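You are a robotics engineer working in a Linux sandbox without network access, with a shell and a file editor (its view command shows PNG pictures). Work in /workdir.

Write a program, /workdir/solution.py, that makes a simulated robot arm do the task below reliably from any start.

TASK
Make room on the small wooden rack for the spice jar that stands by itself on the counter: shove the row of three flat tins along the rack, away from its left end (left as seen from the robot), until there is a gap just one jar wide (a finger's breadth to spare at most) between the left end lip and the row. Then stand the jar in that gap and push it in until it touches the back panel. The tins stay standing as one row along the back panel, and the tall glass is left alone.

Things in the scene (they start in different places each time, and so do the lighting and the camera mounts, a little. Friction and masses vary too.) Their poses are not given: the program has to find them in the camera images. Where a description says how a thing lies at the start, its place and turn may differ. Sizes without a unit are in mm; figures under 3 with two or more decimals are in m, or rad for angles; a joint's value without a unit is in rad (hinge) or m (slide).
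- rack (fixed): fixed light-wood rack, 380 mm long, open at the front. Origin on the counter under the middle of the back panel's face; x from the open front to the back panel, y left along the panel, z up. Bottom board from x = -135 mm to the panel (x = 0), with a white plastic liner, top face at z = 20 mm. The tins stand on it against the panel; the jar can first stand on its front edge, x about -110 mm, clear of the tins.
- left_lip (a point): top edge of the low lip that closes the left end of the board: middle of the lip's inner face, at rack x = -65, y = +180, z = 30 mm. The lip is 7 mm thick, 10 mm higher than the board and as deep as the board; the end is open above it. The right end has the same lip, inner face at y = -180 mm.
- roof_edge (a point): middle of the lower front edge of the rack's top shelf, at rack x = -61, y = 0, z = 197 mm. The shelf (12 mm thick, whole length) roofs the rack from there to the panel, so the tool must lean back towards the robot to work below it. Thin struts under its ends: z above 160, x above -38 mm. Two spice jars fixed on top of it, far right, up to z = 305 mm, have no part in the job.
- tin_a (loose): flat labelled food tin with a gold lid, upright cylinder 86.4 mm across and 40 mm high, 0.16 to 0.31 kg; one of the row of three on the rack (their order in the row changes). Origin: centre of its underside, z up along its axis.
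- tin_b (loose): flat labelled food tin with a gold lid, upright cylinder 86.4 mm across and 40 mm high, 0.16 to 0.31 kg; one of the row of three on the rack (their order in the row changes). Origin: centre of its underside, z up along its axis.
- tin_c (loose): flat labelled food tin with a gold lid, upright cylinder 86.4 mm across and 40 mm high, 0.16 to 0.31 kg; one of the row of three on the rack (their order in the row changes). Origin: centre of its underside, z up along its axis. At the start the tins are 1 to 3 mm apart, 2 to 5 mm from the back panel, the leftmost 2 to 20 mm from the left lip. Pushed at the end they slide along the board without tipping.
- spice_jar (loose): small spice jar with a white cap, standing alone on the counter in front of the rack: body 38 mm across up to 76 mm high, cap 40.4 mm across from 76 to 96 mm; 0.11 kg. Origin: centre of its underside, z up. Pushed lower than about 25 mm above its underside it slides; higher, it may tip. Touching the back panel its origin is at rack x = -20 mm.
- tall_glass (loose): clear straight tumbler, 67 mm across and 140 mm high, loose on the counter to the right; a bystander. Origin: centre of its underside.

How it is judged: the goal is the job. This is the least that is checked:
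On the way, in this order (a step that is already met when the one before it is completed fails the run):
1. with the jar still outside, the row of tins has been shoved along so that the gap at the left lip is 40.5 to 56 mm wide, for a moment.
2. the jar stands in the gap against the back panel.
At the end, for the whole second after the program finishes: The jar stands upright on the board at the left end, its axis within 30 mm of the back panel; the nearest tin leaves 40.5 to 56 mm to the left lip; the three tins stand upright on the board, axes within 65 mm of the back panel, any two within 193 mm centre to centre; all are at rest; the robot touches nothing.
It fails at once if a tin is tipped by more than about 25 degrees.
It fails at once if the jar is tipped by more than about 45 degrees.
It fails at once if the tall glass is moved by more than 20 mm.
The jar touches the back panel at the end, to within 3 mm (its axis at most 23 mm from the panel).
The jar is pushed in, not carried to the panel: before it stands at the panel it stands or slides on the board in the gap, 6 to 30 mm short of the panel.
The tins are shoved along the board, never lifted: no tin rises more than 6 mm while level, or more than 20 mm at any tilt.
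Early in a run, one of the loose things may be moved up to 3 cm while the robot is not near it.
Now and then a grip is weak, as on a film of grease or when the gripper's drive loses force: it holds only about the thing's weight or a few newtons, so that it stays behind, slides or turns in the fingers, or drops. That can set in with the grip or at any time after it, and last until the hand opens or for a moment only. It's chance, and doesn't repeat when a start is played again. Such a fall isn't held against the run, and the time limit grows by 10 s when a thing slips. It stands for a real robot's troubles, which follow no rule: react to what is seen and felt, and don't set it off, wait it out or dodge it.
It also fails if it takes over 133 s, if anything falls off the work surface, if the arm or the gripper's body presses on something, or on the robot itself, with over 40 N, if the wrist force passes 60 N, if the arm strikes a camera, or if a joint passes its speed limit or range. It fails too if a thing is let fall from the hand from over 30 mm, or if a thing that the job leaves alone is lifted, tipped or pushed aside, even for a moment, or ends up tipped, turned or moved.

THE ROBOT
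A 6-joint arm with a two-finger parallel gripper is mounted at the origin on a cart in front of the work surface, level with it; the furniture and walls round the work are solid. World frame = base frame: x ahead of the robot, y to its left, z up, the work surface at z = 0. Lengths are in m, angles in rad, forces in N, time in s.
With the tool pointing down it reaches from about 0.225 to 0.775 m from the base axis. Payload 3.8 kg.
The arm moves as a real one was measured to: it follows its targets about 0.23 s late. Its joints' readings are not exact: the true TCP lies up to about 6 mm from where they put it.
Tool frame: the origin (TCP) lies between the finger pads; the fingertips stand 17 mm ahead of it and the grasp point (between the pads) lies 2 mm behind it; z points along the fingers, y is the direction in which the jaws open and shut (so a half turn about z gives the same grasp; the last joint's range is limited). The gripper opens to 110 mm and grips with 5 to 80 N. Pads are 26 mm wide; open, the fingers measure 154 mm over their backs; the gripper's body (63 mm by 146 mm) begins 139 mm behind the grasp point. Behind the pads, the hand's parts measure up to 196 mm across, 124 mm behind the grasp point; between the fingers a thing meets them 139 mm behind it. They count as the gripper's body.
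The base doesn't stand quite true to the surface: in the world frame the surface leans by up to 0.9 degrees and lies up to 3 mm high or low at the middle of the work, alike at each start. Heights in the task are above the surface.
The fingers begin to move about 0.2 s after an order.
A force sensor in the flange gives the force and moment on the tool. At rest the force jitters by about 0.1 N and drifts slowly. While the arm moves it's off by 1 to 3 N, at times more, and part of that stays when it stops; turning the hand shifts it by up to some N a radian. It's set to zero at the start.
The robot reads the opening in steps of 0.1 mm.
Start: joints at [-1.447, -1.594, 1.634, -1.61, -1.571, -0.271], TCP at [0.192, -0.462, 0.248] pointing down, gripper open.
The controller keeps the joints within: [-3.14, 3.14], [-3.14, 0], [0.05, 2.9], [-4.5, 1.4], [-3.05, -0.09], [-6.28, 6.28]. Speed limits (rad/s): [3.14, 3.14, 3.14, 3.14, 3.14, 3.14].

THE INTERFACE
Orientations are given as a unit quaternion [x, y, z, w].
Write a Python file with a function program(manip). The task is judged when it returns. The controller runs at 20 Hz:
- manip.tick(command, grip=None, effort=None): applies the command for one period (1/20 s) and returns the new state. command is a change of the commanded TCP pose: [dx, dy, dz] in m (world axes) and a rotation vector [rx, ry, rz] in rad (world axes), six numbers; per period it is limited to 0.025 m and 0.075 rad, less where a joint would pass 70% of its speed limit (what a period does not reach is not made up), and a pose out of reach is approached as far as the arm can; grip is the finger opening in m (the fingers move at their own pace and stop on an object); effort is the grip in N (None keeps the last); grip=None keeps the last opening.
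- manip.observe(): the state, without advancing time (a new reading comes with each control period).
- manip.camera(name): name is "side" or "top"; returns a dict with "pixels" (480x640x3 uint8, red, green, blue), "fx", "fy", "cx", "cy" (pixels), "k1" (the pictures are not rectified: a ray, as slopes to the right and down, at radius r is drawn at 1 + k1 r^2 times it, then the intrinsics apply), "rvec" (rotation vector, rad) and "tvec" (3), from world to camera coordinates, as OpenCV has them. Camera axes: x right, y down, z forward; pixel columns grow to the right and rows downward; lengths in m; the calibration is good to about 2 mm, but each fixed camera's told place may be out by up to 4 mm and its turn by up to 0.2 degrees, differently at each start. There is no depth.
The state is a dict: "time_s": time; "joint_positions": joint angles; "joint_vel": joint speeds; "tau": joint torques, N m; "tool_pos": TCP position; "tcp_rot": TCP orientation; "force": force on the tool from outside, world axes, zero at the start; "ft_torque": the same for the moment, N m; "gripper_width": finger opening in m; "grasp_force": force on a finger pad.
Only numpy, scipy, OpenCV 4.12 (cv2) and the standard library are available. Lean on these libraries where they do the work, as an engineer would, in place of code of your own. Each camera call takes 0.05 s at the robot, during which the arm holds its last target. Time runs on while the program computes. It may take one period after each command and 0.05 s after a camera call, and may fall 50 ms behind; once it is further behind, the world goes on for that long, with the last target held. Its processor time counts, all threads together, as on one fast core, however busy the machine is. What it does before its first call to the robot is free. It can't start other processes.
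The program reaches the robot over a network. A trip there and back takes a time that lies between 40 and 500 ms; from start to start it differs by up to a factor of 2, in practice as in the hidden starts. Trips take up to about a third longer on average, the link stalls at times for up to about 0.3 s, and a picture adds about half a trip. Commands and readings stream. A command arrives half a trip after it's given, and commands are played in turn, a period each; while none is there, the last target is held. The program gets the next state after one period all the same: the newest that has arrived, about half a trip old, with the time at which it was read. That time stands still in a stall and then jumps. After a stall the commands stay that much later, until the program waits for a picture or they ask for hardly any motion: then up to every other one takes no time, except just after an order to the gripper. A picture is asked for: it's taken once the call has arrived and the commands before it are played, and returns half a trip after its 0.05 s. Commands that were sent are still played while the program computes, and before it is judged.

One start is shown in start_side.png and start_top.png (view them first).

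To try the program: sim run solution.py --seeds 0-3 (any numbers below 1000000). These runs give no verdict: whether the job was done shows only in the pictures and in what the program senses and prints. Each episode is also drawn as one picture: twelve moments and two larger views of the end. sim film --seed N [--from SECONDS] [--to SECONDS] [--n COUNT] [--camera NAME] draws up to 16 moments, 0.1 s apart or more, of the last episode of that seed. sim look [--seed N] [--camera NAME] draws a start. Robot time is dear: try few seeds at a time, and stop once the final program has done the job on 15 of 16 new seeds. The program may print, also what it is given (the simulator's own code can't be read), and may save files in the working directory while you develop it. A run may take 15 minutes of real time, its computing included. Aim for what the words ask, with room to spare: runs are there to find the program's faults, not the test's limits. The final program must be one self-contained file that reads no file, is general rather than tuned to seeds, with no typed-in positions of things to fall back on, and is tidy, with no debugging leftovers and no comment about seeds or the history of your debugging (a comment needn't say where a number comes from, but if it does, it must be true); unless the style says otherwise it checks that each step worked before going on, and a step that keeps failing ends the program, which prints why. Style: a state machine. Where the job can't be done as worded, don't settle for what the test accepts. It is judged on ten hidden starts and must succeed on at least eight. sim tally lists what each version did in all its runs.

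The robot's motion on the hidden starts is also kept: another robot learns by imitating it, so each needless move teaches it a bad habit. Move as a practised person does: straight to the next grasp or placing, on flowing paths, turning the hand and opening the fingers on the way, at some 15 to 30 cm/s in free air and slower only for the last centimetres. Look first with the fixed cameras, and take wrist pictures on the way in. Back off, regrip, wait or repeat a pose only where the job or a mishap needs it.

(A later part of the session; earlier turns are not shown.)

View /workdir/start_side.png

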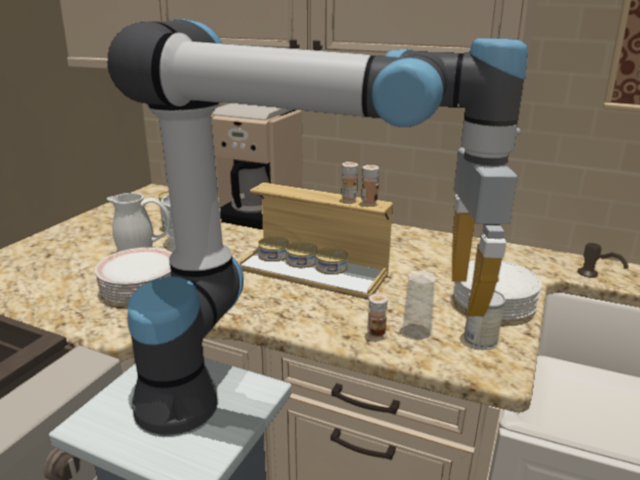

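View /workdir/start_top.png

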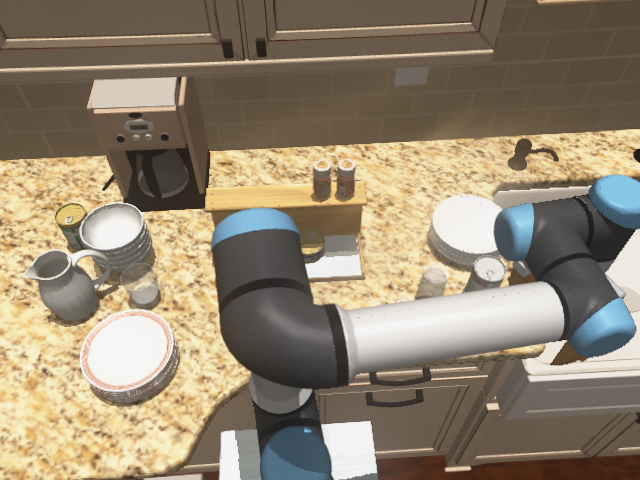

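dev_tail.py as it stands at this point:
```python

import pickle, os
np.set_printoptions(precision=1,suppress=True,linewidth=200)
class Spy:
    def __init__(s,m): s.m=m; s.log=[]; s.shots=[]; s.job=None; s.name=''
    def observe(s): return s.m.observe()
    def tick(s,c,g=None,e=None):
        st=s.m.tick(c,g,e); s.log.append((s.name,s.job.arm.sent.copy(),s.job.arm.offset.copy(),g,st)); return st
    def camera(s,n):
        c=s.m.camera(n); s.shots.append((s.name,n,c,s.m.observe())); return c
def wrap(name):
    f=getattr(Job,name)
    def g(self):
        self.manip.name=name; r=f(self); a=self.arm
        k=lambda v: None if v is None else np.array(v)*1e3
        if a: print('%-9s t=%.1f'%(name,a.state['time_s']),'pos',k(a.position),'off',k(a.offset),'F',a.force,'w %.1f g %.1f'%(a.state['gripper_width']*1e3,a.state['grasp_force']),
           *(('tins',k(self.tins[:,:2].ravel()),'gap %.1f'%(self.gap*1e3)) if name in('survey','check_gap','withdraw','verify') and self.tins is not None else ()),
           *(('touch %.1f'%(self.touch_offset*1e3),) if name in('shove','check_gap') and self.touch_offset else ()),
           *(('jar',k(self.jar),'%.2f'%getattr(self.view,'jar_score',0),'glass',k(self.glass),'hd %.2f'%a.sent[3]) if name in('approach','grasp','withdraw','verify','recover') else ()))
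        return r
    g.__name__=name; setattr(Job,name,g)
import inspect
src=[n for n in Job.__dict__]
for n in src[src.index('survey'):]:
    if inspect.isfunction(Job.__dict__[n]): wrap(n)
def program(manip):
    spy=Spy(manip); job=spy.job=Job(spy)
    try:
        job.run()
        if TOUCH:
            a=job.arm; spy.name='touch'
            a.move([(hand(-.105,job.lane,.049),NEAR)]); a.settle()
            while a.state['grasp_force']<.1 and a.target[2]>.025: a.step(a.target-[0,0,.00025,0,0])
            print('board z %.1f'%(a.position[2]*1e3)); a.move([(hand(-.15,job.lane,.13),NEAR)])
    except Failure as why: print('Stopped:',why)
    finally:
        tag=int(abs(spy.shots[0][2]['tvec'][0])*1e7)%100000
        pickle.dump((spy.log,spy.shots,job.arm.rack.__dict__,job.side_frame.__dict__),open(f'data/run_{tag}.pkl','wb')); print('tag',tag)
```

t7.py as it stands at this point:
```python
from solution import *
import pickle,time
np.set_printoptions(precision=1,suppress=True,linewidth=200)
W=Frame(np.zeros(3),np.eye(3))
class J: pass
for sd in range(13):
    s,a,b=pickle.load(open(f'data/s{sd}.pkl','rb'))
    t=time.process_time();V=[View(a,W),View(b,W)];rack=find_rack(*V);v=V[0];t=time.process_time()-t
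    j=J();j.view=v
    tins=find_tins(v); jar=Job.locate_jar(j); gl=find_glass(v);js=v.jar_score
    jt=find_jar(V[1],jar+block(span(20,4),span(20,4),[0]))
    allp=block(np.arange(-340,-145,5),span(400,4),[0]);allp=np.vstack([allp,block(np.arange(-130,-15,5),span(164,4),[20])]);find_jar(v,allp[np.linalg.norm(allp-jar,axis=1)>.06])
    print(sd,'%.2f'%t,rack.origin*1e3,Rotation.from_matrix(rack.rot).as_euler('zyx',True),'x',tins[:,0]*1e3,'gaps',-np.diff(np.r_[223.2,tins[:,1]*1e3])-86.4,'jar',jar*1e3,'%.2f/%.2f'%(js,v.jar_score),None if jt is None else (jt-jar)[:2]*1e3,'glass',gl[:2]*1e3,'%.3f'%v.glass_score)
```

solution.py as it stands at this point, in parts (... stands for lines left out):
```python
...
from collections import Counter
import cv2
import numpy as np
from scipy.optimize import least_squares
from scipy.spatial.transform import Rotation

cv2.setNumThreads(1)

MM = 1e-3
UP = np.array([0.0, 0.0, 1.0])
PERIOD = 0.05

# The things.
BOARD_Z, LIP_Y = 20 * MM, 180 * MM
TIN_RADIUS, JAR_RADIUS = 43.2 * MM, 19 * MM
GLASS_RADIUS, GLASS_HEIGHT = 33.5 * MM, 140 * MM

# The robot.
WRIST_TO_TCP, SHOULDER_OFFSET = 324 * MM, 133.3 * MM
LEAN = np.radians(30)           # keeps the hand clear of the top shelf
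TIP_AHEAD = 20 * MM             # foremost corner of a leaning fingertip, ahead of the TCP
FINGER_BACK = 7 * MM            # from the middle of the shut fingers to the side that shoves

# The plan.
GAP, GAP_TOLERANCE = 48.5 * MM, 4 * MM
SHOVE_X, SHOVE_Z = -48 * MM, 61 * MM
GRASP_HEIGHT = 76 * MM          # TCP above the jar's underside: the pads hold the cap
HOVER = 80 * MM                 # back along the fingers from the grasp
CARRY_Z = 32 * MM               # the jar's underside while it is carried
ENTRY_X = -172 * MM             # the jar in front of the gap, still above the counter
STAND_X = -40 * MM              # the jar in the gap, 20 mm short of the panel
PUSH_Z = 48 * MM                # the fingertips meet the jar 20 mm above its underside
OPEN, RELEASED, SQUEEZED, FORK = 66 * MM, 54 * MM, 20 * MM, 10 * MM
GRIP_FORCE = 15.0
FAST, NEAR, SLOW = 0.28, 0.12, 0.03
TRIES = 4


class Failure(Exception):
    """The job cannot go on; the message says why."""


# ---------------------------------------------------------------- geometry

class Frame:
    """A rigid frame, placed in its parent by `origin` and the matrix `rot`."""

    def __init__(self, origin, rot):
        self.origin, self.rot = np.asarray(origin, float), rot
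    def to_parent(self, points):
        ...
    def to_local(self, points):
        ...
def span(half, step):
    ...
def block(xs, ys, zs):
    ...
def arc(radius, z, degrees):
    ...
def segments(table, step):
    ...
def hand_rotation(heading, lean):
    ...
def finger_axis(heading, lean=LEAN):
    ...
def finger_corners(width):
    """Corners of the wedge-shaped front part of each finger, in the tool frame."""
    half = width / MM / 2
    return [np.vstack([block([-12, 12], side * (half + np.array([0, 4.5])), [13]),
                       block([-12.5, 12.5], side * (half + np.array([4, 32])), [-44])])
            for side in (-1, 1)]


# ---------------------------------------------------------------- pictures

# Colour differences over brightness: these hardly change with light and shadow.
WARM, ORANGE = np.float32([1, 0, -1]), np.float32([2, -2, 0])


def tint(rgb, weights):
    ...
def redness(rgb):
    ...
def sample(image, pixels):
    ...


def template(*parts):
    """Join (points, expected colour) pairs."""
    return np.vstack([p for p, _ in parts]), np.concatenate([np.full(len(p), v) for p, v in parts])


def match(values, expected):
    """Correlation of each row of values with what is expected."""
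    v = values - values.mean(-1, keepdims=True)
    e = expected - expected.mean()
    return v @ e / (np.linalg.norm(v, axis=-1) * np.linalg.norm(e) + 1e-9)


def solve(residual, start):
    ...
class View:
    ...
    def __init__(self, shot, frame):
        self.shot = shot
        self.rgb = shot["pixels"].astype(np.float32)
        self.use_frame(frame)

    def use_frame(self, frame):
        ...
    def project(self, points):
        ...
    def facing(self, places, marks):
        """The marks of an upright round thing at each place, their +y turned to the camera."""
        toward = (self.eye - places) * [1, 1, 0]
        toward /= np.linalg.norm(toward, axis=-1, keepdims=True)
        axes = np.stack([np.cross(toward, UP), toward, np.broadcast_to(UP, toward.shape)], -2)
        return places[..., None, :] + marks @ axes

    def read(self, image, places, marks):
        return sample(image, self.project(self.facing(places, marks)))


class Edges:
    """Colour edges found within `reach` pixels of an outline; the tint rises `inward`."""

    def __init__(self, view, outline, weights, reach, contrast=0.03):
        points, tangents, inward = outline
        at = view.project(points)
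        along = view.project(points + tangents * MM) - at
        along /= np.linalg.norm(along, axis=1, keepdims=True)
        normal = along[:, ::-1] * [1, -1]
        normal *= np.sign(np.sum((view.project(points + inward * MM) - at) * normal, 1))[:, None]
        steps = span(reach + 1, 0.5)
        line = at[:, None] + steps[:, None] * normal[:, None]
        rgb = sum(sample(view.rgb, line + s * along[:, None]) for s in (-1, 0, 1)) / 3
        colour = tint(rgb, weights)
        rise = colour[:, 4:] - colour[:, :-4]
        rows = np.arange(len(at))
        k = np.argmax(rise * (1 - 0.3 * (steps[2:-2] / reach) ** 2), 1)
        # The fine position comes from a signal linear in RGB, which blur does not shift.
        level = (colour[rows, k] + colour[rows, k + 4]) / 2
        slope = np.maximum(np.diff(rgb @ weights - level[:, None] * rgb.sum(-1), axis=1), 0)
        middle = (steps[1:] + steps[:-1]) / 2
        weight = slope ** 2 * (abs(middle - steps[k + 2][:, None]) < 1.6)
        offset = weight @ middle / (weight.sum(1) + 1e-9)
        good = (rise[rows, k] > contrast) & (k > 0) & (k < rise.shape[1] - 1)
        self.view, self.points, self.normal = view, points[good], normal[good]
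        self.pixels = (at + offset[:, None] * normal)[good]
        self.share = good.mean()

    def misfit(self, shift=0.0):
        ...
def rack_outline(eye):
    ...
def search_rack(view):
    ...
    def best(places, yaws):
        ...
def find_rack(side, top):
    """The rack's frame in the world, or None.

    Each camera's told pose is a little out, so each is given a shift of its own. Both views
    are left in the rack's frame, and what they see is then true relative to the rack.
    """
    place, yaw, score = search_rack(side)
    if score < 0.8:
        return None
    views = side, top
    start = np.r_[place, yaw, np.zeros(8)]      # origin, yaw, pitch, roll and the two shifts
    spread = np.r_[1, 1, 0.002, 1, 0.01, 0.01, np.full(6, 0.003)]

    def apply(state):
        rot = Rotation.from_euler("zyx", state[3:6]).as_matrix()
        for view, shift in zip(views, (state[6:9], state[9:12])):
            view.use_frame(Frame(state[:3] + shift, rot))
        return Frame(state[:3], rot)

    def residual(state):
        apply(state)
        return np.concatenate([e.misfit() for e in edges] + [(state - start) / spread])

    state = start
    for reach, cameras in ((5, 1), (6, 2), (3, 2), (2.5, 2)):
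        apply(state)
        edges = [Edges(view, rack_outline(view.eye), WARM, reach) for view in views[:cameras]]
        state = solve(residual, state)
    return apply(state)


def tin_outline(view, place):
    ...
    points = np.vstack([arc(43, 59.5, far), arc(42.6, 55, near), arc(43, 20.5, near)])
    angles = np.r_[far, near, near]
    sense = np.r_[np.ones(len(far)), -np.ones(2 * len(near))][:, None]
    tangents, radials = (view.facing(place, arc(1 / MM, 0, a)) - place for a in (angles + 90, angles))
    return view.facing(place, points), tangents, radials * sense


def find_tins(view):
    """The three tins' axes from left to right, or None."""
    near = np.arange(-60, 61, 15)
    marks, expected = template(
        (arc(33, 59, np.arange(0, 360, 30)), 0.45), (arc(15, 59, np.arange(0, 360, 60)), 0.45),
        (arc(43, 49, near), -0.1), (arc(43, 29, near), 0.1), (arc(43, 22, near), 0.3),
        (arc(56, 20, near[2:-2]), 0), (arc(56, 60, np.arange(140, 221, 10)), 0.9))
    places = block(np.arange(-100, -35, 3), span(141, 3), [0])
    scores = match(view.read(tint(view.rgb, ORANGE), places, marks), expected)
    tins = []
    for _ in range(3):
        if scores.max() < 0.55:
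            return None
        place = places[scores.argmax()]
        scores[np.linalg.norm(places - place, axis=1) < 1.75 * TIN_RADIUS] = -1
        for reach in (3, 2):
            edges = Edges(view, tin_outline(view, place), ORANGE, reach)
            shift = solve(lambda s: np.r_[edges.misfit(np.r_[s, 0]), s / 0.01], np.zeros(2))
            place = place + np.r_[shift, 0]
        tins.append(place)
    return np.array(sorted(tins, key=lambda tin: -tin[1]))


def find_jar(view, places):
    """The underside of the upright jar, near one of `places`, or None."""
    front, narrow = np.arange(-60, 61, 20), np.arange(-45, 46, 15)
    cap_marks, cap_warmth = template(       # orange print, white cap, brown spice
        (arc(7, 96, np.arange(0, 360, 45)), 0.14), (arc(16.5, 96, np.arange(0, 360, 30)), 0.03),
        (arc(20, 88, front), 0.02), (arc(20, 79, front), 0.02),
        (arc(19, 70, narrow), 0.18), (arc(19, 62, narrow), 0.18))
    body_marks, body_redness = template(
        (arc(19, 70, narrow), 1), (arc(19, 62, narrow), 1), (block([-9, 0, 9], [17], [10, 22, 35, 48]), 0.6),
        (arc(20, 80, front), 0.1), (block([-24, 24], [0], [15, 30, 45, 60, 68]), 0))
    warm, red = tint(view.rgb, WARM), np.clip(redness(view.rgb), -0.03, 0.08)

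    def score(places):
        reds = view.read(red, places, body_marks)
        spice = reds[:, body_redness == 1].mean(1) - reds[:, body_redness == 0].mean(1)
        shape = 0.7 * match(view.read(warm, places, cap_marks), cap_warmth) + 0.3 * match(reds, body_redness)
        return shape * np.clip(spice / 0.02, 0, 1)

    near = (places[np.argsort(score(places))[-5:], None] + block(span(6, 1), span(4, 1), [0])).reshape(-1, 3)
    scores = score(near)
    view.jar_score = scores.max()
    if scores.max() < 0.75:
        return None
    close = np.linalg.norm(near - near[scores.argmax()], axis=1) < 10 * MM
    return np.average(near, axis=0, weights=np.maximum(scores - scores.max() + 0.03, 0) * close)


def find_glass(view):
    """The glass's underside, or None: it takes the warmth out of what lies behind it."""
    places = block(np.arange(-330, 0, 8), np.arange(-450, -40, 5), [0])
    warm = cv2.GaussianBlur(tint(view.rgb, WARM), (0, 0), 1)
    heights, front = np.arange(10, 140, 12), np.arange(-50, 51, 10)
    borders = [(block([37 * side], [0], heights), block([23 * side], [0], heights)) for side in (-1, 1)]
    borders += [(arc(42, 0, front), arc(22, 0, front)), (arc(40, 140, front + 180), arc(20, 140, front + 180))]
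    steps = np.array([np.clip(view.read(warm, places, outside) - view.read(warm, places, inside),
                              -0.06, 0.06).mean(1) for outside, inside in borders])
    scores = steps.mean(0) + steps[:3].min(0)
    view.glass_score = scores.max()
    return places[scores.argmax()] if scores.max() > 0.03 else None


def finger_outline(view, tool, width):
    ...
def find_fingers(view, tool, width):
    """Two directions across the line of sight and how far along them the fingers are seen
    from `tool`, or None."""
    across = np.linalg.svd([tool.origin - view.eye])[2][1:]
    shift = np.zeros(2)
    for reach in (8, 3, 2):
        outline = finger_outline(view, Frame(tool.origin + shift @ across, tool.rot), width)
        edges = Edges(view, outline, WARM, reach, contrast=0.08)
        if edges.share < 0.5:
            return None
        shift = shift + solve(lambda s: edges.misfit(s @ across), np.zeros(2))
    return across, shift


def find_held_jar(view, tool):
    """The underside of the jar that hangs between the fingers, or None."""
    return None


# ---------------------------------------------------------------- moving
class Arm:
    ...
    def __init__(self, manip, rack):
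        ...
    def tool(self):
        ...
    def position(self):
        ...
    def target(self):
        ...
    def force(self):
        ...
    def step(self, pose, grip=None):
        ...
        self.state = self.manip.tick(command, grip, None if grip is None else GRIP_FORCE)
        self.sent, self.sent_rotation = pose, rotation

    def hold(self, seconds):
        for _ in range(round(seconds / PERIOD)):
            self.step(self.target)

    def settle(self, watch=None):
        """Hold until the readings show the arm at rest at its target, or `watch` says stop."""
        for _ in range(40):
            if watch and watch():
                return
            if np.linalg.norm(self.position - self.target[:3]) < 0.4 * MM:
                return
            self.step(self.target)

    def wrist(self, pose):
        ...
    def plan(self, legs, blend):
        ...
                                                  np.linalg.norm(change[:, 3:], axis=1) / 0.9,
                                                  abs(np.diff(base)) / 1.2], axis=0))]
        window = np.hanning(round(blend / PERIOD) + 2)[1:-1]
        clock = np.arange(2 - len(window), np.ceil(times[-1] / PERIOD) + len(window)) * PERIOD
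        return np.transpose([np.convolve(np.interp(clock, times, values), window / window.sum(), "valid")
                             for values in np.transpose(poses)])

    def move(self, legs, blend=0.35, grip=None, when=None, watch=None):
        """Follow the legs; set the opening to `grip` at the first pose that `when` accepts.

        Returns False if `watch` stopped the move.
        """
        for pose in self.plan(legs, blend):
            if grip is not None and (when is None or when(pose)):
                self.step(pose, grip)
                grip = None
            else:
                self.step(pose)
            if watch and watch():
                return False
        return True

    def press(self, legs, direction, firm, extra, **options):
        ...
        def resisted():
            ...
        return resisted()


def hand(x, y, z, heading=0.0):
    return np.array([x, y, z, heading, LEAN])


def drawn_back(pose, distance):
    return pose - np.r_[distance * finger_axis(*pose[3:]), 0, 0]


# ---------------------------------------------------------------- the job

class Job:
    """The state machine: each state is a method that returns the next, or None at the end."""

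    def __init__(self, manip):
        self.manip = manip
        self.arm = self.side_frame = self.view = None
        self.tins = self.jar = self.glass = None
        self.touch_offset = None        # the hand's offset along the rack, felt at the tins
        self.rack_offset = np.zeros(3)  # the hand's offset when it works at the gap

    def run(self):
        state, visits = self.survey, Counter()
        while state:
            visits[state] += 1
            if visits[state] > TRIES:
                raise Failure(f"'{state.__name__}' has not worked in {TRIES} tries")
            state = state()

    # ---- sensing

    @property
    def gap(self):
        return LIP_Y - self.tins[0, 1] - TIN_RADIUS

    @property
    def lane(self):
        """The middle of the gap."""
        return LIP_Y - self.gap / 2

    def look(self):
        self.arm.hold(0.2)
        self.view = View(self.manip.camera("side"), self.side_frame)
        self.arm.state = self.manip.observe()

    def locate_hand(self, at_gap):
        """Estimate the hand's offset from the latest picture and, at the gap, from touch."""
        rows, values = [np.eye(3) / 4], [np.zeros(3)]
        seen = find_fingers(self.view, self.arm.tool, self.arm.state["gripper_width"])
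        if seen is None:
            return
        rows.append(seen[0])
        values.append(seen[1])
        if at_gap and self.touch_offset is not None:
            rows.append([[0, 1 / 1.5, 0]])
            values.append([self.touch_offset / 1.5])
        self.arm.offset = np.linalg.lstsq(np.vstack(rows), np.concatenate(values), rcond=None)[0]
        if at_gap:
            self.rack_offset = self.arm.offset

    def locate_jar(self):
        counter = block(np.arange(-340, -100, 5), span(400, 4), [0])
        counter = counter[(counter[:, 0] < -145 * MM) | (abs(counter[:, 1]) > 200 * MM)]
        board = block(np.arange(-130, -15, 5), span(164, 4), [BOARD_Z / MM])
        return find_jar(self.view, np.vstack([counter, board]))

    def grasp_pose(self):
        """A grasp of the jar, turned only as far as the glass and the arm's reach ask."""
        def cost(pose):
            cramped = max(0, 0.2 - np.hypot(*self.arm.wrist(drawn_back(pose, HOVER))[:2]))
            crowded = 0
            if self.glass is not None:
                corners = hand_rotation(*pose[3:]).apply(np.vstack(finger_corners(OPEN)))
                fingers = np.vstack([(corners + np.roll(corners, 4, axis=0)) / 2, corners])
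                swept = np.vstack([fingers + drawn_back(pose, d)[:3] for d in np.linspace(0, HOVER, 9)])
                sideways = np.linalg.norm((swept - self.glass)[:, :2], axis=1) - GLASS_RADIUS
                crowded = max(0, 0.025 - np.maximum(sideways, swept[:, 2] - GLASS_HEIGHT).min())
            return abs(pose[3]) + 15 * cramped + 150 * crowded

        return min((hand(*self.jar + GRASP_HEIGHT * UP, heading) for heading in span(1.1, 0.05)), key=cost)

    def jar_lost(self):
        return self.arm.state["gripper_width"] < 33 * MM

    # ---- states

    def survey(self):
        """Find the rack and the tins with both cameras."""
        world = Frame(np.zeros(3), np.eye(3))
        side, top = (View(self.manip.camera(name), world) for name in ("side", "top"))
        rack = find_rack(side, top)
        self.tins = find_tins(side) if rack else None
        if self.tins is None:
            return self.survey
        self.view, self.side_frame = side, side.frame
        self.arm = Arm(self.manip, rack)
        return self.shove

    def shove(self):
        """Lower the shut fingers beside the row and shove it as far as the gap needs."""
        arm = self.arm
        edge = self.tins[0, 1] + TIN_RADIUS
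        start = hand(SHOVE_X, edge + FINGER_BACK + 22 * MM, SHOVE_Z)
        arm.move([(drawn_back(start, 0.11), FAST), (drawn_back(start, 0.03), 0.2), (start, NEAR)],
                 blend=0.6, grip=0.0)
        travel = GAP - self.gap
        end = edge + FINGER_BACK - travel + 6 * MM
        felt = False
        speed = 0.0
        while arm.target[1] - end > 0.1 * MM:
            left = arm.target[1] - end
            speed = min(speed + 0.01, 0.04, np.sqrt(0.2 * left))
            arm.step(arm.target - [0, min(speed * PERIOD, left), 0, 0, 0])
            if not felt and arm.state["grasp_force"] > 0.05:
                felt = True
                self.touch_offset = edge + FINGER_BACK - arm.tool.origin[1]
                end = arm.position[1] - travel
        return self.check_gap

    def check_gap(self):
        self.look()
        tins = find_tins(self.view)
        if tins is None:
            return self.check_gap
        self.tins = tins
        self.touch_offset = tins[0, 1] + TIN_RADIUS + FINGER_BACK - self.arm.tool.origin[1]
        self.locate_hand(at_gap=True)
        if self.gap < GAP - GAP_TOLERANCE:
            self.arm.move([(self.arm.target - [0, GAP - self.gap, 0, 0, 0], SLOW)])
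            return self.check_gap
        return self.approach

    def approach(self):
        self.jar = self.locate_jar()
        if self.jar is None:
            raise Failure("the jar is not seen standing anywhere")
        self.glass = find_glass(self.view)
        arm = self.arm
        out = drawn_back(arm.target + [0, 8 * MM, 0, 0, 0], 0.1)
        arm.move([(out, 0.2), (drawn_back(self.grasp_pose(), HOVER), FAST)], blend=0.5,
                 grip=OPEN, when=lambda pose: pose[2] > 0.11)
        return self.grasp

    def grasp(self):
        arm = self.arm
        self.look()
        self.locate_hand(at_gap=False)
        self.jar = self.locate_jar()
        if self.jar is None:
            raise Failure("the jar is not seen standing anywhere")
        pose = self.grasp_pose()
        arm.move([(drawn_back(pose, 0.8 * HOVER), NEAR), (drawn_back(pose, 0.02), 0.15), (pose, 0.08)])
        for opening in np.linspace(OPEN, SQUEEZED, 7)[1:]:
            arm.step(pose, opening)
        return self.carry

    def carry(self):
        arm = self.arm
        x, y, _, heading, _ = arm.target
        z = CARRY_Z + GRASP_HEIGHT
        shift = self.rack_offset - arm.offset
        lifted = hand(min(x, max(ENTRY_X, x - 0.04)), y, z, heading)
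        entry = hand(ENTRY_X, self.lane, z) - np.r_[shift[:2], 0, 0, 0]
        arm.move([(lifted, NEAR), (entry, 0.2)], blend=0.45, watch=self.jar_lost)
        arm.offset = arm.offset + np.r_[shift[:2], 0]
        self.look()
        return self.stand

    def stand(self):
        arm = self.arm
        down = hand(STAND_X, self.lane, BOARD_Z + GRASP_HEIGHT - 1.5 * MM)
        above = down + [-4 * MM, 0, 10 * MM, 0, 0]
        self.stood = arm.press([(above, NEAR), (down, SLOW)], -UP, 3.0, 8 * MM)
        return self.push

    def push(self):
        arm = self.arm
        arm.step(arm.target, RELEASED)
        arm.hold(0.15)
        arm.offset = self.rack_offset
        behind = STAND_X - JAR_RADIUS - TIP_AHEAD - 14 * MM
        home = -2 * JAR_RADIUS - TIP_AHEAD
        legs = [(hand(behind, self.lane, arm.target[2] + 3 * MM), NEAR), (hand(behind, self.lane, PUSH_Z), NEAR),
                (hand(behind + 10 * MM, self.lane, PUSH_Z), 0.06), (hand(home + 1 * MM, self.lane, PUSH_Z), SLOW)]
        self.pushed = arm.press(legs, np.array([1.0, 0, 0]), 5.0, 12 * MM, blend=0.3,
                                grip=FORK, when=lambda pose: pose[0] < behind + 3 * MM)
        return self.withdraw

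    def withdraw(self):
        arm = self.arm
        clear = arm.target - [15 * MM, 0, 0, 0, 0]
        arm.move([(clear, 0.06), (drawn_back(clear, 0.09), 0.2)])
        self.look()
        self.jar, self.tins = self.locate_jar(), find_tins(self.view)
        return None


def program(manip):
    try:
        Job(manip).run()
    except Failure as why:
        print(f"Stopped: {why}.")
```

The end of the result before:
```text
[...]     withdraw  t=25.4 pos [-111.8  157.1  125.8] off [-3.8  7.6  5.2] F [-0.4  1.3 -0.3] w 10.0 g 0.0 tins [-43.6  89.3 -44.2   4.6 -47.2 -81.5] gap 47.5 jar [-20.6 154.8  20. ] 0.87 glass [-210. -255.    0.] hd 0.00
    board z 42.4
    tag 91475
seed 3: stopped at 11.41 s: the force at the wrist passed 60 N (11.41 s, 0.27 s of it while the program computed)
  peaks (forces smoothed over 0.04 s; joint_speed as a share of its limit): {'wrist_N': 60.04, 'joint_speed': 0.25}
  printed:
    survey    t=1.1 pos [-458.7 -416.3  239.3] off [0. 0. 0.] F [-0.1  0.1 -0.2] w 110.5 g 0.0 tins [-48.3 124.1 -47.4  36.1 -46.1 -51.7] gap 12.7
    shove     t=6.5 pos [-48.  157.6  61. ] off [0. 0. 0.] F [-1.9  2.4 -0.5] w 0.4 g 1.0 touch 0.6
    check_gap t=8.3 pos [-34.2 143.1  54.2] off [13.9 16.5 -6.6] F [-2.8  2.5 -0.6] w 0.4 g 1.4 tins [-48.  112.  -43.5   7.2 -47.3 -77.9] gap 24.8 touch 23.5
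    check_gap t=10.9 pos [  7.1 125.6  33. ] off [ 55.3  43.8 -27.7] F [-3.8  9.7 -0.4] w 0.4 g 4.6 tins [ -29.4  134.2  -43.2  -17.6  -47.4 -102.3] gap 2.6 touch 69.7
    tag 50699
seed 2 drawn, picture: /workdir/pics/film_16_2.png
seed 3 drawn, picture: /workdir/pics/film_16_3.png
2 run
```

```bash
cd /workdir; cat > shots.py <<'E'
import pickle,sys,cv2,numpy as np
from solution import *
rows=[]
for sd in sys.argv[1:]:
    log,shots,rack,sf=pickle.load(open(f'data/r{sd}.pkl','rb'));r=[]
    for n,cam,c,s in shots:
        if cam!='side': continue
        v=View(c,Frame(**sf));o=v.project(np.array([-.12,.05,.06])).astype(int)-[70,60]
        im=cv2.resize(c['pixels'][o[1]:o[1]+130,o[0]:o[0]+160,::-1],None,fx=2.4,fy=2.4,interpolation=cv2.INTER_CUBIC);cv2.putText(im,f'{sd} {n}',(5,15),0,.5,(0,0,255));r.append(im)
    r=r[1:]
    while len(r)%4: r.append(r[0]*0)
    rows+=[np.hstack(r[i:i+4]) for i in range(0,len(r),4)]
cv2.imwrite('z.png',np.vstack(rows))
E
python3 shots.py 2 3
```

View /workdir/z.png

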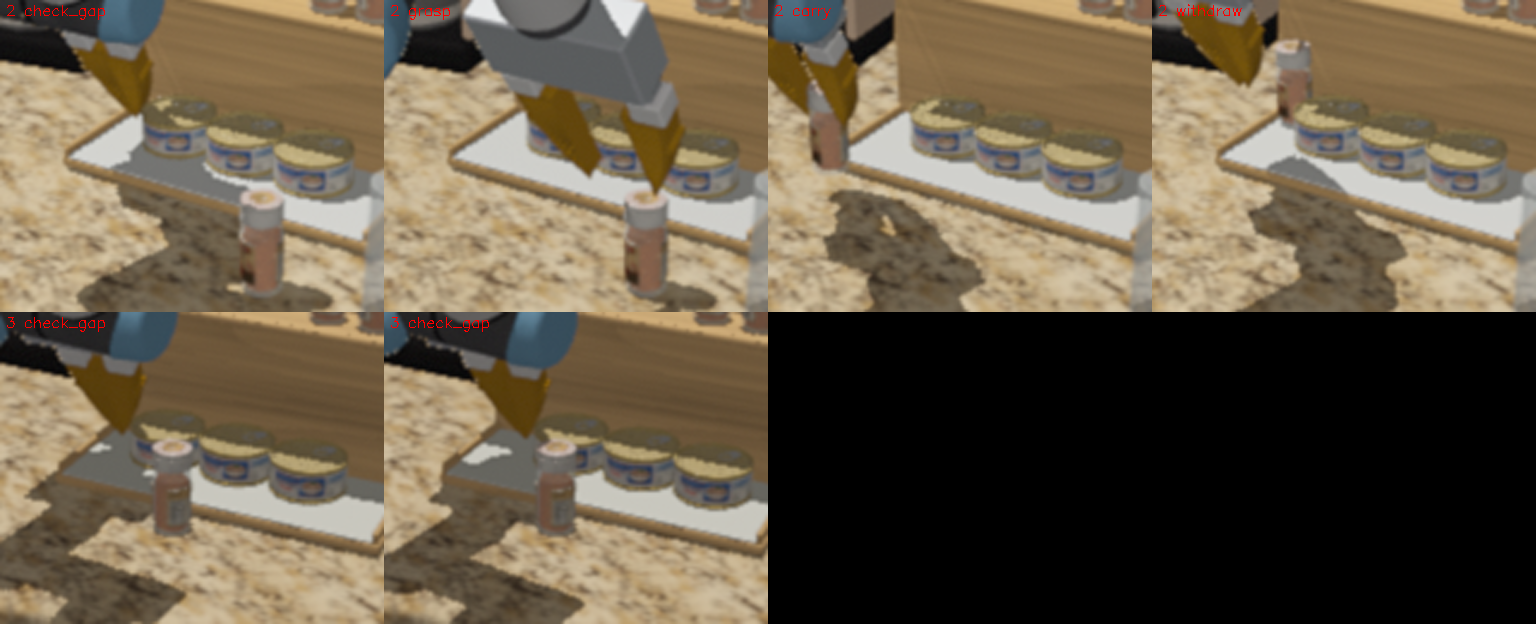

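```bash
cd /workdir; python3 - <<'E'
s=open('solution.py').read()
def sub(a,b,new):
    global s
    i=s.index(a); j=s.index(b,i) if b else len(s); s=s[:i]+new+s[j:]
def rep(a,b):
    global s
    assert s.count(a)==1,a; s=s.replace(a,b)
sub("# The things.","class Failure",'''# The things.
BOARD_Z, LIP_Y = 20 * MM, 180 * MM
TIN_RADIUS, JAR_RADIUS = 43.2 * MM, 19 * MM
GLASS_RADIUS, GLASS_HEIGHT = 33.5 * MM, 140 * MM

# The robot.
BASE_TILT = np.radians([0.5, -0.65])    # pitch and roll of the counter, measured with the cameras
WRIST_TO_TCP, SHOULDER_OFFSET = 324 * MM, 133.3 * MM
LEAN = np.radians(30)           # keeps the hand clear of the top shelf
TIP_AHEAD = 18 * MM             # from the TCP to where the leaning fingertips push
FINGER_BACK = 7 * MM            # from the middle of the shut fingers to the side that shoves
FINGER_GIVE = 2 * MM            # how far the fingers yield while they shove

# The plan.
GAP, GAP_LIMITS = 48.5 * MM, (44.5 * MM, 53.5 * MM)
OUT_OF_LINE = -59 * MM          # a tin's axis is to be behind this
SHOVE_X, SHOVE_Z = -47 * MM, 60 * MM
GRASP_HEIGHT = 86 * MM          # TCP above the jar's underside: the pads hold the cap
HOVER = 75 * MM                 # back along the fingers from the grasp
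LIFT = 38 * MM
CLEAR_X = -160 * MM             # the jar travels in front of this, clear of the tins
STAND_X = -42 * MM              # the jar in the gap, 22 mm short of the panel
PUSH_Z = 48 * MM                # the fingertips meet the jar about 20 mm above its underside
OPEN, RELEASED, SQUEEZED, FORK = 66 * MM, 54 * MM, 20 * MM, 10 * MM
GRIP_FORCE = 15.0
KNOCK = 12.0                    # a change of the wrist force that stops any move
FAST, NEAR, SLOW = 0.28, 0.12, 0.035
TRIES = 5


''')
rep("UP = np.array([0.0, 0.0, 1.0])","AHEAD, LEFT, UP = np.eye(3)")
sub("def match(","def solve",'''def match(values, expected, seen=1.0):
    """Correlation of each row of values with what is expected, over the part that is seen."""
    weight = seen * np.ones_like(values) + 1e-6
    v, e = (a - (weight * a).sum(-1, keepdims=True) / weight.sum(-1, keepdims=True) for a in (values, expected))
    return (weight * v * e).sum(-1) / np.sqrt((weight * v * v).sum(-1) * (weight * e * e).sum(-1) + 1e-12)


''')
rep('''        self.use_frame(frame)

''','''        fingers = (tint(cv2.blur(self.rgb, (2, 2)), WARM) > 0.44) & (redness(self.rgb) < 0.02)
        self.seen = 1 - cv2.dilate(fingers.astype(np.float32), np.ones((3, 3)))
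        self.use_frame(frame)

''')
rep('''    def read(self''','''    def hide_jar(self, place):
        """Leave the pixels of the jar out of later searches."""
        rims = np.vstack([arc(24, z, np.arange(0, 360, 30)) for z in (0, 99)])
        hull = cv2.convexHull(self.project(place + rims).round().astype(np.int32))
        cv2.fillConvexPoly(self.seen, hull, 0.0)

    def read(self''')
rep("def __init__(self, view, outline, weights, reach, contrast=0.03):","def __init__(self, view, outline, weights, reach, contrast=0.03, masked=True):")
rep("""        self.view, self.points, self.normal = view, points[good], normal[good]
""","""        if masked:
            good &= sample(view.seen, line)[rows, k + 2] > 0.9
        self.view, self.points, self.normal = view, points[good], normal[good]
""")
rep("contrast=0.08)","contrast=0.08, masked=False)")
sub("    start = np.r_[place, yaw","    def residual(state)",'''    start = np.r_[place, yaw, np.zeros(6)]      # origin, turn and the two shifts
    spread = np.r_[1, 1, 0.003, 1, np.full(6, 0.003)]

    def apply(state):
        rot = Rotation.from_euler("zyx", [state[3], *BASE_TILT]).as_matrix()
        for view, shift in zip(views, (state[4:7], state[7:10])):
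            view.use_frame(Frame(state[:3] + shift, rot))
        return Frame(state[:3], rot)

''')
sub("def find_tins","def find_jar",'''def find_tins(view):
    """The three tins' axes from left to right, or None."""
    near = np.arange(-60, 61, 15)
    marks, expected = template(             # lid, label, bottom rim, liner, panel
        (arc(33, 59, np.arange(0, 360, 30)), 0.45), (arc(15, 59, np.arange(0, 360, 60)), 0.45),
        (arc(43, 49, near), -0.1), (arc(43, 29, near), 0.1), (arc(43, 22, near), 0.3),
        (arc(56, 20, near[2:-2]), 0), (arc(54, 60, np.arange(120, 241, 10)), 0.9))
    places = block(np.arange(-100, -37, 3), span(141, 3), [0])
    seen = view.read(view.seen, places, marks)
    scores = match(view.read(tint(view.rgb, ORANGE), places, marks), expected, seen) * (seen.mean(1) > 0.25)
    tins = []
    for _ in range(3):
        if scores.max() < 0.6:
            return None
        tins.append(places[scores.argmax()])
        scores[np.linalg.norm(places - tins[-1], axis=1) < 1.85 * TIN_RADIUS] = -1
    tins = np.array(sorted(tins, key=lambda tin: -tin[1]))

    def residual(shifts):
        shifts = np.c_[shifts.reshape(3, 2), np.zeros(3)]
        apart = np.linalg.norm(np.diff(tins + shifts, axis=0), axis=1) - 2 * TIN_RADIUS
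        return np.concatenate([e.misfit(shift) for e, shift in zip(edges, shifts)]
                              + [np.minimum(apart, 0) / (0.2 * MM), shifts.ravel() / 0.01])

    for reach in (3, 2):
        edges = [Edges(view, tin_outline(view, tin), ORANGE, reach) for tin in tins]
        tins[:, :2] += solve(residual, np.zeros(6)).reshape(3, 2)
    return tins


''')
sub("def find_jar","def find_glass",'''def find_jar(view, places, plane=(AHEAD, LEFT), least=0.78):
    """The underside of the upright jar, near one of `places` and in their plane, or None."""
    front, narrow = np.arange(-60, 61, 20), np.arange(-45, 46, 15)
    cap_marks, cap_warmth = template(       # orange print, white cap, brown spice
        (arc(7, 96, np.arange(0, 360, 45)), 0.14), (arc(16.5, 96, np.arange(0, 360, 30)), 0.03),
        (arc(20, 88, front), 0.02), (arc(20, 78, front), 0.02),
        (arc(19, 71, narrow), 0.18), (arc(19, 62, narrow), 0.18))
    body_marks, body_redness = template(
        (arc(19, 71, narrow), 1), (arc(19, 62, narrow), 1), (block([-9, 0, 9], [17], [10, 22, 35, 48]), 0.6),
        (arc(20, 78, front), 0.1), (block([-23, 23], [0], [15, 30, 45, 60, 68]), 0))
    warm, red = tint(view.rgb, WARM), np.clip(redness(view.rgb), -0.03, 0.08)

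    def score(places):
        cap_at, body_at = (view.project(view.facing(places, marks)) for marks in (cap_marks, body_marks))
        reds, cap_seen = sample(red, body_at), sample(view.seen, cap_at)
        cap = match(sample(warm, cap_at), cap_warmth, cap_seen)
        body = match(reds, body_redness, sample(view.seen, body_at))
        spice = np.median(reds[:, body_redness == 1], 1) - np.median(reds[:, body_redness == 0], 1)
        return (0.65 * cap + 0.35 * body) * np.clip(spice / 0.025, 0, 1) * (cap_seen.mean(1) > 0.2)

    steps = block(span(6, 1), span(6, 1), [0])[:, :2] @ np.array(plane)
    near = (places[np.argsort(score(places))[-5:], None] + steps).reshape(-1, 3)
    scores = score(near)
    view.jar_score = scores.max()
    if scores.max() < least:
        return None
    close = np.linalg.norm(near - near[scores.argmax()], axis=1) < 10 * MM
    return np.average(near, axis=0, weights=np.maximum(scores - scores.max() + 0.03, 0) * close)


def find_standing_jar(view):
    """The jar's underside on the counter or on the rack's board, or None."""
    counter = block(np.arange(-340, -90, 5), span(400, 4), [0])
    counter = counter[(counter[:, 0] < -145 * MM) | (abs(counter[:, 1]) > 200 * MM)]
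    board = block(np.arange(-130, -15, 5), span(164, 4), [BOARD_Z / MM])
    board = board[(board[:, 0] < -95 * MM) | (board[:, 1] > 120 * MM)]
    return find_jar(view, np.vstack([counter, board]))


''')
sub("def find_held_jar","# ------------------------------------------------","")
sub("    def settle(","    def wrist",'''    def settle(self, watch=lambda: False):
        """Hold until the late readings show the hand at its target, or `watch` says stop."""
        for _ in range(round(1.5 / PERIOD)):
            if watch() or np.linalg.norm(self.position - self.target[:3]) < 0.6 * MM:
                return
            self.step(self.target)

''')
sub("    def move(self","def hand(",'''    def move(self, legs, blend=0.35, grip=None, when=lambda pose: True, watch=lambda: False):
        """Follow the legs; set the opening to `grip` at the first pose that `when` accepts.

        Returns False if a knock or `watch` stopped the move.
        """
        before = self.force
        for pose in self.plan(legs, blend):
            if grip is not None and when(pose):
                self.step(pose, grip)
                grip = None
            else:
                self.step(pose)
            knock = self.force - before
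            if np.linalg.norm(knock) > KNOCK and np.linalg.norm(self.force) > KNOCK:
                self.move_back(self.position + 2 * MM * knock / np.linalg.norm(knock))
                return False
            if watch():
                return False
        return True

    def move_back(self, position):
        """Take back what was ordered beyond `position`."""
        for pose in self.plan([(np.r_[position, self.target[3:]], FAST)], 0.1):
            self.step(pose)

    def press(self, legs, direction, firm, extra, **options):
        """Follow the legs, then go on along `direction`, by `extra` at most, until the hand is
        resisted with `firm` newtons. Returns whether it was."""
        rest = self.force

        def resisted():
            return (rest - self.force) @ direction > firm

        if self.move(legs, **options):
            self.settle(resisted)
            for _ in range(round(extra / (3 * MM))):
                if not resisted():
                    self.move([(shifted(self.target, 3 * MM * direction), SLOW)], blend=0.1)
                    self.settle(resisted)
        return resisted()


''')
sub("def drawn_back","# -----------",'''def shifted(pose, by):
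    return pose + np.r_[by, 0, 0]


def drawn_back(pose, distance):
    return shifted(pose, -distance * finger_axis(*pose[3:]))


''')
sub("class Job","def program",'''class Job:
    """The state machine: each state is a method that returns the next, or None at the end."""

    def __init__(self, manip):
        self.manip = manip
        self.arm = self.view = None
        self.tins = self.jar = self.glass = None
        self.end = 1                    # the end of the row that is shoved: 1 left, -1 right
        self.gap_offset = np.zeros(3)   # the hand's offset when it works at the gap
        self.pressed_home = False

    def run(self):
        state, visits = self.survey, Counter()
        while state:
            visits[state] += 1
            if visits[state] > TRIES:
                raise Failure(f"the step '{state.__name__}' has not worked in {TRIES} tries")
            state = state()

    # ---- what is known

    @property
    def gap(self):
        return LIP_Y - self.tins[0, 1] - TIN_RADIUS

    @property
    def lane(self):
        """The middle of the gap."""
        return LIP_Y - self.gap / 2

    @property
    def shoving_y(self):
        """Where the shut fingers are when they touch the end of the row."""
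        return self.tins[0 if self.end > 0 else -1, 1] + self.end * (TIN_RADIUS + FINGER_BACK)

    def jar_in_lane(self):
        return self.jar[2] > BOARD_Z / 2 and (abs(self.jar[1] - self.lane) < 6 * MM or self.jar[0] > -70 * MM)

    def hand_empty(self):
        return self.arm.state["gripper_width"] < 33 * MM

    def look(self):
        self.arm.hold(0.2)
        self.view = View(self.manip.camera("side"), self.view.frame)
        self.arm.state = self.manip.observe()

    def locate_things(self):
        """Find the jar, and the tins behind it, in the latest picture; False if no tins are seen."""
        self.jar = find_standing_jar(self.view)
        if self.jar is not None:
            self.view.hide_jar(self.jar)
        tins = find_tins(self.view)
        if tins is not None:
            self.tins = tins
        return tins is not None

    def locate_hand(self, felt_y=None):
        """Weigh up the hand's offset from the fingers in the picture and, if given, the y at
        which they are known by touch to be."""
        arm = self.arm
        rows, values = [np.eye(3) / 4], [np.zeros(3)]
        seen = find_fingers(self.view, arm.tool, arm.state["gripper_width"])
        if seen is None:
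            return
        rows.append(seen[0])
        values.append(seen[1])
        if felt_y is not None and abs(felt_y - arm.tool.origin[1]) < 15 * MM:
            rows.append([LEFT / 1.5])
            values.append([(felt_y - arm.tool.origin[1]) / 1.5])
        arm.offset = np.linalg.lstsq(np.vstack(rows), np.concatenate(values), rcond=None)[0]

    # ---- pieces of paths

    def way_up(self):
        """The leg, if one is needed, that takes the fingers from beside the tins to above the jar."""
        pose = self.arm.target
        rise = 0.145 - pose[2]
        if rise < 0.02:
            return []
        return [(drawn_back(shifted(pose, 6 * MM * self.end * LEFT), rise / np.cos(LEAN)), 0.2)]

    def grasp_pose(self):
        """A grasp of the jar, turned only as far as the glass and the arm's reach ask."""
        def cost(pose):
            cramped = max(0, 0.2 - np.hypot(*self.arm.wrist(drawn_back(pose, HOVER))[:2]))
            crowded = 0
            if self.glass is not None:
                corners = hand_rotation(*pose[3:]).apply(np.vstack(finger_corners(OPEN)))
                fingers = np.vstack([corners, (corners[:8] + corners[[4, 5, 6, 7, 0, 1, 2, 3]]) / 2,
                                     (corners[8:] + corners[[12, 13, 14, 15, 8, 9, 10, 11]]) / 2])
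                swept = np.vstack([fingers + drawn_back(pose, d)[:3] for d in np.linspace(0, HOVER, 9)])
                sideways = np.linalg.norm((swept - self.glass)[:, :2], axis=1) - GLASS_RADIUS
                crowded = max(0, 0.025 - np.maximum(sideways, swept[:, 2] - GLASS_HEIGHT).min())
            return abs(pose[3]) + 15 * cramped + 150 * crowded

        return min((hand(*self.jar + GRASP_HEIGHT * UP, heading) for heading in span(1.1, 0.05)), key=cost)

    # ---- states

    def survey(self):
        """Find the rack with both cameras, and the things on and round it."""
        world = Frame(np.zeros(3), np.eye(3))
        self.view, top = (View(self.manip.camera(name), world) for name in ("side", "top"))
        rack = find_rack(self.view, top)
        if rack is None or not self.locate_things():
            return self.survey
        self.arm = Arm(self.manip, rack)
        return self.straighten if self.tins[:, 0].min() < OUT_OF_LINE else self.shove

    def shove(self):
        """Lower the shut fingers beside the row and shove it, measuring from the first touch."""
        arm = self.arm
        legs = self.way_up()
        self.end = end = 1 if self.gap < GAP else -1
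        slack = self.tins[0, 1] - self.tins[-1, 1] - 4 * TIN_RADIUS if end < 0 else 0
        travel = abs(GAP - self.gap) + max(slack, 0) + FINGER_GIVE
        goal, felt = self.shoving_y - end * (travel - 7 * MM), False

        def touched():
            nonlocal goal, felt
            if not felt and arm.state["grasp_force"] > 0.05 and arm.position[2] < SHOVE_Z + 0.02:
                goal, felt = arm.position[1] - end * travel, True
            return felt

        def nearly_there():
            touched()
            return arm.target[2] < SHOVE_Z + MM and end * (arm.target[1] - goal) < 2.5 * MM

        beside = hand(SHOVE_X, self.shoving_y + end * 22 * MM, SHOVE_Z)
        legs += [(drawn_back(beside, 0.11), FAST), (drawn_back(beside, 0.03), 0.2), (beside, NEAR),
                 (hand(SHOVE_X, goal - end * 0.04, SHOVE_Z), SLOW)]
        arm.move(legs, blend=0.55, grip=0.0, watch=nearly_there)
        if arm.target[2] < SHOVE_Z + MM and abs(arm.target[1] - goal) < 2.5 * MM:
            arm.settle(touched)
            arm.move([(hand(SHOVE_X, goal, SHOVE_Z), SLOW)], blend=0.15)
        return self.check_row

    def check_row(self):
        """See that the gap has its width and that the tins are still in line."""
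        arm = self.arm
        self.look()
        if not self.locate_things():
            arm.move(self.way_up() or [(arm.target, NEAR)])
            return self.check_row
        in_touch = arm.state["grasp_force"] > 0.05
        self.locate_hand(self.shoving_y if in_touch else None)
        self.gap_offset = arm.offset
        if self.tins[:, 0].min() < OUT_OF_LINE:
            return self.straighten
        if GAP_LIMITS[0] < self.gap < GAP_LIMITS[1]:
            self.glass = find_glass(self.view)
            return self.approach
        if in_touch and 0 < self.end * (GAP - self.gap) < 12 * MM:
            arm.move([(shifted(arm.target, (self.gap - GAP) * LEFT), SLOW)], blend=0.2)
            return self.check_row
        return self.shove

    def straighten(self):
        """Push the tin that stands furthest out back to the panel."""
        x, y, _ = self.tins[self.tins[:, 0].argmin()]
        before = hand(x - TIN_RADIUS - TIP_AHEAD - 12 * MM, y, SHOVE_Z - 6 * MM)
        home = hand(-2 * TIN_RADIUS - TIP_AHEAD - 3 * MM, y, before[2])
        above = shifted(before, 0.1 * UP)
        self.arm.move(self.way_up() + [(above, FAST), (before, NEAR), (home, SLOW)],
                      grip=FORK, when=lambda pose: pose[2] > 0.11)
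        self.arm.move([(shifted(home, -8 * MM * AHEAD), 0.06), (shifted(home, 0.09 * UP - 8 * MM * AHEAD), 0.2),
                       (hand(-0.11, LIP_Y, 0.15), FAST)])
        return self.check_row

    def approach(self):
        """Bring the opening hand to just behind and above the jar."""
        if self.jar is None:
            return self.seek_jar
        self.arm.move(self.way_up() + [(drawn_back(self.grasp_pose(), HOVER), FAST)], blend=0.5,
                      grip=OPEN, when=lambda pose: pose[2] > 0.11)
        return self.grasp

    def seek_jar(self):
        """Take the hand out of the camera's way and look for the jar again."""
        self.arm.move(self.way_up() + [(hand(-0.12, LIP_Y + 0.03, 0.2), FAST)])
        self.look()
        self.jar = find_standing_jar(self.view)
        if self.jar is None:
            raise Failure("the jar is not seen standing anywhere; it may have fallen over")
        return self.push if self.jar_in_lane() else self.approach

    def grasp(self):
        """Aim by a last picture of jar and fingers, and take the jar by its cap."""
        arm = self.arm
        self.look()
        self.locate_hand()
        self.jar = find_standing_jar(self.view)
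        if self.jar is None:
            return self.seek_jar
        if self.jar_in_lane():
            return self.push
        pose = self.grasp_pose()
        if not arm.move([(drawn_back(pose, 0.75 * HOVER), 0.15), (drawn_back(pose, 0.02), 0.15), (pose, 0.08)]):
            return self.let_go
        for opening in np.linspace(OPEN, SQUEEZED, 7)[1:]:
            arm.step(pose, opening)
        return self.carry

    def carry(self):
        """Lift the jar and bring it round the front of the tins to above the gap."""
        arm = self.arm
        lifted = shifted(arm.target, LIFT * UP)
        above = drawn_back(hand(STAND_X - 3 * MM, self.lane, BOARD_Z + GRASP_HEIGHT), LIFT / np.cos(LEAN))
        change = self.gap_offset - arm.offset
        legs = [(lifted, NEAR)]
        if self.lane - lifted[1] > 0.03:
            if lifted[0] > CLEAR_X:
                legs.append((np.r_[CLEAR_X, lifted[1:]], 0.2))
            legs.append((hand(CLEAR_X, self.lane - 0.02, max(lifted[2], above[2] - 8 * MM)), 0.2))
        legs += [(shifted(above, -45 * MM * AHEAD - change), 0.18), (shifted(above, -change), NEAR)]
        if not arm.move(legs, blend=0.4, watch=self.hand_empty):
            return self.let_go if self.hand_empty() else self.put_down
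        arm.offset = self.gap_offset
        return self.stand

    def stand(self):
        """See how the jar hangs, then lower it along the fingers until the board bears it."""
        arm = self.arm
        self.look()
        if self.hand_empty():
            return self.let_go
        hanging = arm.position - GRASP_HEIGHT * UP
        seen = find_jar(self.view, hanging + block(span(12, 3), [0], np.arange(-33, 7, 3)), (AHEAD, UP), 0.6)
        self.held = None if seen is None else seen - hanging
        jar = hanging if seen is None else seen
        drop = jar[2] - BOARD_Z + 1.5 * MM
        forward = min(STAND_X - jar[0], drop * np.tan(LEAN) + 6 * MM)
        down = shifted(arm.target, forward * AHEAD - drop * UP)
        stands = arm.press([(shifted(down, 7 * MM * UP), 0.09), (down, SLOW)], -UP, 2.5, 9 * MM, blend=0.3)
        self.jar = np.array([jar[0] + forward, self.lane, BOARD_Z])
        if not stands or self.hand_empty():
            return self.let_go
        arm.step(arm.target, RELEASED)
        arm.hold(0.1)
        return self.push

    def put_down(self):
        """After a knock on the way, stand the jar down where it is."""
        pose = self.arm.target
        level = BOARD_Z if pose[0] > -135 * MM and abs(pose[1]) < LIP_Y else 0
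        self.arm.press([(shifted(pose, (level + GRASP_HEIGHT - pose[2]) * UP), SLOW)], -UP, 2.5, 6 * MM)
        return self.let_go

    def let_go(self):
        """The jar is not held as it should be: open the hand and draw it back for a new look."""
        arm = self.arm
        arm.step(arm.target, OPEN)
        arm.hold(0.1)
        arm.move([(drawn_back(arm.target, max(0.02, (0.17 - arm.target[2]) / np.cos(LEAN))), 0.15)])
        return self.grasp

    def push(self):
        """Come round behind the jar and push it, low down, until the panel stops it."""
        arm = self.arm
        arm.offset = self.gap_offset
        x, y, _ = self.jar
        behind = x - JAR_RADIUS - TIP_AHEAD - 14 * MM
        home = -2 * JAR_RADIUS - TIP_AHEAD
        legs = [(hand(behind, y, min(arm.target[2], 0.125)), 0.15), (hand(behind, y, PUSH_Z), 0.15),
                (hand(behind + 10 * MM, y, PUSH_Z), 0.06), (hand(home + 3 * MM, self.lane, PUSH_Z), SLOW)]
        self.pressed_home = arm.press(legs, AHEAD, 4.0, 12 * MM, blend=0.3,
                                      grip=FORK, when=lambda pose: pose[0] < behind + 4 * MM)
        clear = shifted(arm.target, -12 * MM * AHEAD)
        arm.move([(clear, 0.06), (drawn_back(clear, 0.09), 0.2)])
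        return self.verify

    def verify(self):
        """See that the jar stands at the panel and that the row is as it should be."""
        self.look()
        tins_seen = self.locate_things()
        if self.jar is None:
            return self.seek_jar
        if not self.jar_in_lane():
            return self.approach
        if self.jar[0] < (-27 if self.pressed_home else -22) * MM:
            return self.push
        if not tins_seen or not 40.5 * MM < self.gap < 56 * MM or self.tins[:, 0].min() < -65 * MM:
            raise Failure("the jar is at the panel, but the row of tins is not as it should be")
        print(f"Done: the jar stands at the panel, in a gap of {self.gap / MM:.0f} mm.")
        return None


''')
open('solution.py','w').write(s)
d=open('dev_tail.py').read()
d=d.replace("job.side_frame","job.view.frame").replace("'check_gap','withdraw'","'check_row'").replace("*(('touch %.1f'%(self.touch_offset*1e3),) if name in('shove','check_gap') and self.touch_offset else ()),","*(('held',k(getattr(self,'held',None)),'%.2f'%getattr(self.view,'jar_score',0)) if name=='stand' else ()),*(('felt %.1f'%((self.shoving_y-a.tool.origin[1])*1e3),) if name=='check_row' else ()),").replace("in('approach'","in('survey','seek_jar','approach'")
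open('dev_tail.py','w').write(d)
t=open('t7.py').read().replace("tins=find_tins(v); jar=Job.locate_jar(j); gl=find_glass(v);js=v.jar_score","jar=find_standing_jar(v);js=v.jar_score;gl=find_glass(v);sv=v.seen.copy();v.hide_jar(jar);tins=find_tins(v);v.seen=sv")
t+='''
for sd in (2,3):
    log,shots,rack,sf=pickle.load(open(f'data/r{sd}.pkl','rb'))
    V=[View(shots[0][2],W),View(shots[1][2],W)];rack=find_rack(*V)
    for n,cam,c,s in shots[2:]:
        v=View(c,V[0].frame);jar=find_standing_jar(v);js=v.jar_score
        if n=='carry':
            h=rack.to_local(s['tool_pos'])+[-.004,.0076,.006-.076];print('held',(find_jar(v,h + block(span(12, 3), [0], np.arange(-33, 7, 3)), (AHEAD, UP), 0.)-h)*1e3,v.jar_score)
        if jar is not None: v.hide_jar(jar)
        t=find_tins(v);print(sd,n,None if jar is None else jar*1e3,'%.2f'%js,None if t is None else t[:,:2].ravel()*1e3)
'''
open('t7.py','w').write(t)
E
OMP_NUM_THREADS=1 python3 t7.py
```

```text
0 0.21 [ 687.3 -137.9   -2.7] [-9.9  0.5 -0.7] x [-45.7 -47.8 -45.6] gaps [2.8 1.2 1.9] jar [-215.5  -51.4    0. ] 0.90/0.73 [-2.2 -0.4] glass [-266. -210.] 0.094
1 0.15 [ 666.8 -121.9   -2.8] [ 9.1  0.5 -0.7] x [-45.9 -46.6 -47.7] gaps [13.   1.7  0.7] jar [-181.2  -52.     0. ] 0.91/0.44 [-1. -1.] glass [-250. -135.] 0.080
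2 0.17 [641.5 -82.6   4.7] [-8.9  0.5 -0.7] x [-46.9 -46.6 -46.3] gaps [6.2 1.2 1.7] jar [-240.9 -137.     0. ] 0.94/0.44 [-2.4 -0. ] glass [-210. -255.] 0.078
3 0.15 [637.5 -35.7   2.9] [ 1.6  0.5 -0.6] x [-48.3 -48.  -45.8] gaps [13.3  0.6  1.8] jar [-184.3   36.9    0. ] 0.88/0.56 None glass [-202. -300.] 0.100
4 0.15 [ 680.7 -134.2    0.6] [-9.2  0.5 -0.7] x [-47.4 -46.  -46. ] gaps [12.7  2.2  0.7] jar [-242.2 -123.9    0. ] 0.93/0.45 [-1.5 -0.1] glass [-186. -225.] 0.070
5 0.15 [607.3   7.6   2.6] [-4.7  0.5 -0.7] x [-49.6 -49.3 -47.3] gaps [14.1 -0.   0.9] jar [-193.5   13.     0. ] 0.88/0.58 None glass [-210. -320.] 0.081
6 0.17 [ 632.4 -103.3    4.5] [-2.9  0.5 -0.7] x [-46.5 -46.2 -45.8] gaps [8.1 2.2 1.4] jar [-215.  124.    0.] 0.93/0.62 None glass [-242. -195.] 0.097
7 0.16 [620.1 -81.1   0.2] [-5.2  0.5 -0.7] x [-47.1 -45.2 -45.8] gaps [4.1 0.4 2.5] jar [-204.9   34.1    0. ] 0.89/0.52 None glass [-138. -270.] 0.060
8 0.17 [ 600.5 -104.4    2. ] [ 5.5  0.5 -0.7] x [-46.5 -47.  -45.9] gaps [13.3  1.5  2.2] jar [-191.2    4.9    0. ] 0.91/0.69 [-2.8 -1.4] glass [-226. -160.] 0.082
9 0.19 [587.1  15.    1.6] [ 5.3  0.5 -0.6] x [-47.1 -47.6 -47.9] gaps [3.5 1.8 1.1] jar [-197.3 -178.9    0. ] 0.94/0.67 [-0.9  0.2] glass [-170. -285.] 0.094
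10 0.16 [626.5 -32.6   2. ] [-7.6  0.5 -0.6] x [-46.6 -46.8 -46.3] gaps [16.6  0.9  1. ] jar [-220.2  100.1    0. ] 0.89/0.46 None glass [-186. -285.] 0.102
11 0.15 [633.8 -21.2   2.6] [-9.9  0.5 -0.7] x [-48.3 -47.5 -46. ] gaps [2.8 0.7 2.5] jar [-183.3    2.9    0. ] 0.88/0.71 None glass [-146. -345.] 0.109
12 0.16 [572.1  45.9   2.9] [-6.8  0.5 -0.7] x [-49.1 -46.6 -45.6] gaps [15.2  1.   2. ] jar [-158.4 -284.5    0. ] 0.95/0.73 [-3.6 -0.9] glass [ -66. -310.] 0.079
2 check_gap [-228.1 -124.2    0. ] 0.92 [-42.5  91.8 -44.    5.4 -48.1 -80.9]
2 grasp [-227.7 -125.2    0. ] 0.86 [-40.7  91.9 -75.2   0.8 -48.5 -81.4]
held [ 7.2  0.  -3.4] 0.8056875759359206
2 carry None 0.62 [-42.9  90.6 -43.8   4.2 -47.2 -82.1]
2 withdraw [-20.  155.4  20. ] 0.84 [-42.7  91.  -43.7   4.6 -47.1 -81.7]
3 check_gap [-163.9   28.1    0. ] 0.88 [-42.4  93.7 -43.1   7.3 -47.1 -78.9]
3 check_gap [-163.5   28.3    0. ] 0.88 [ -43.4   69.3  -42.6  -17.1  -47.2 -103.3]
```

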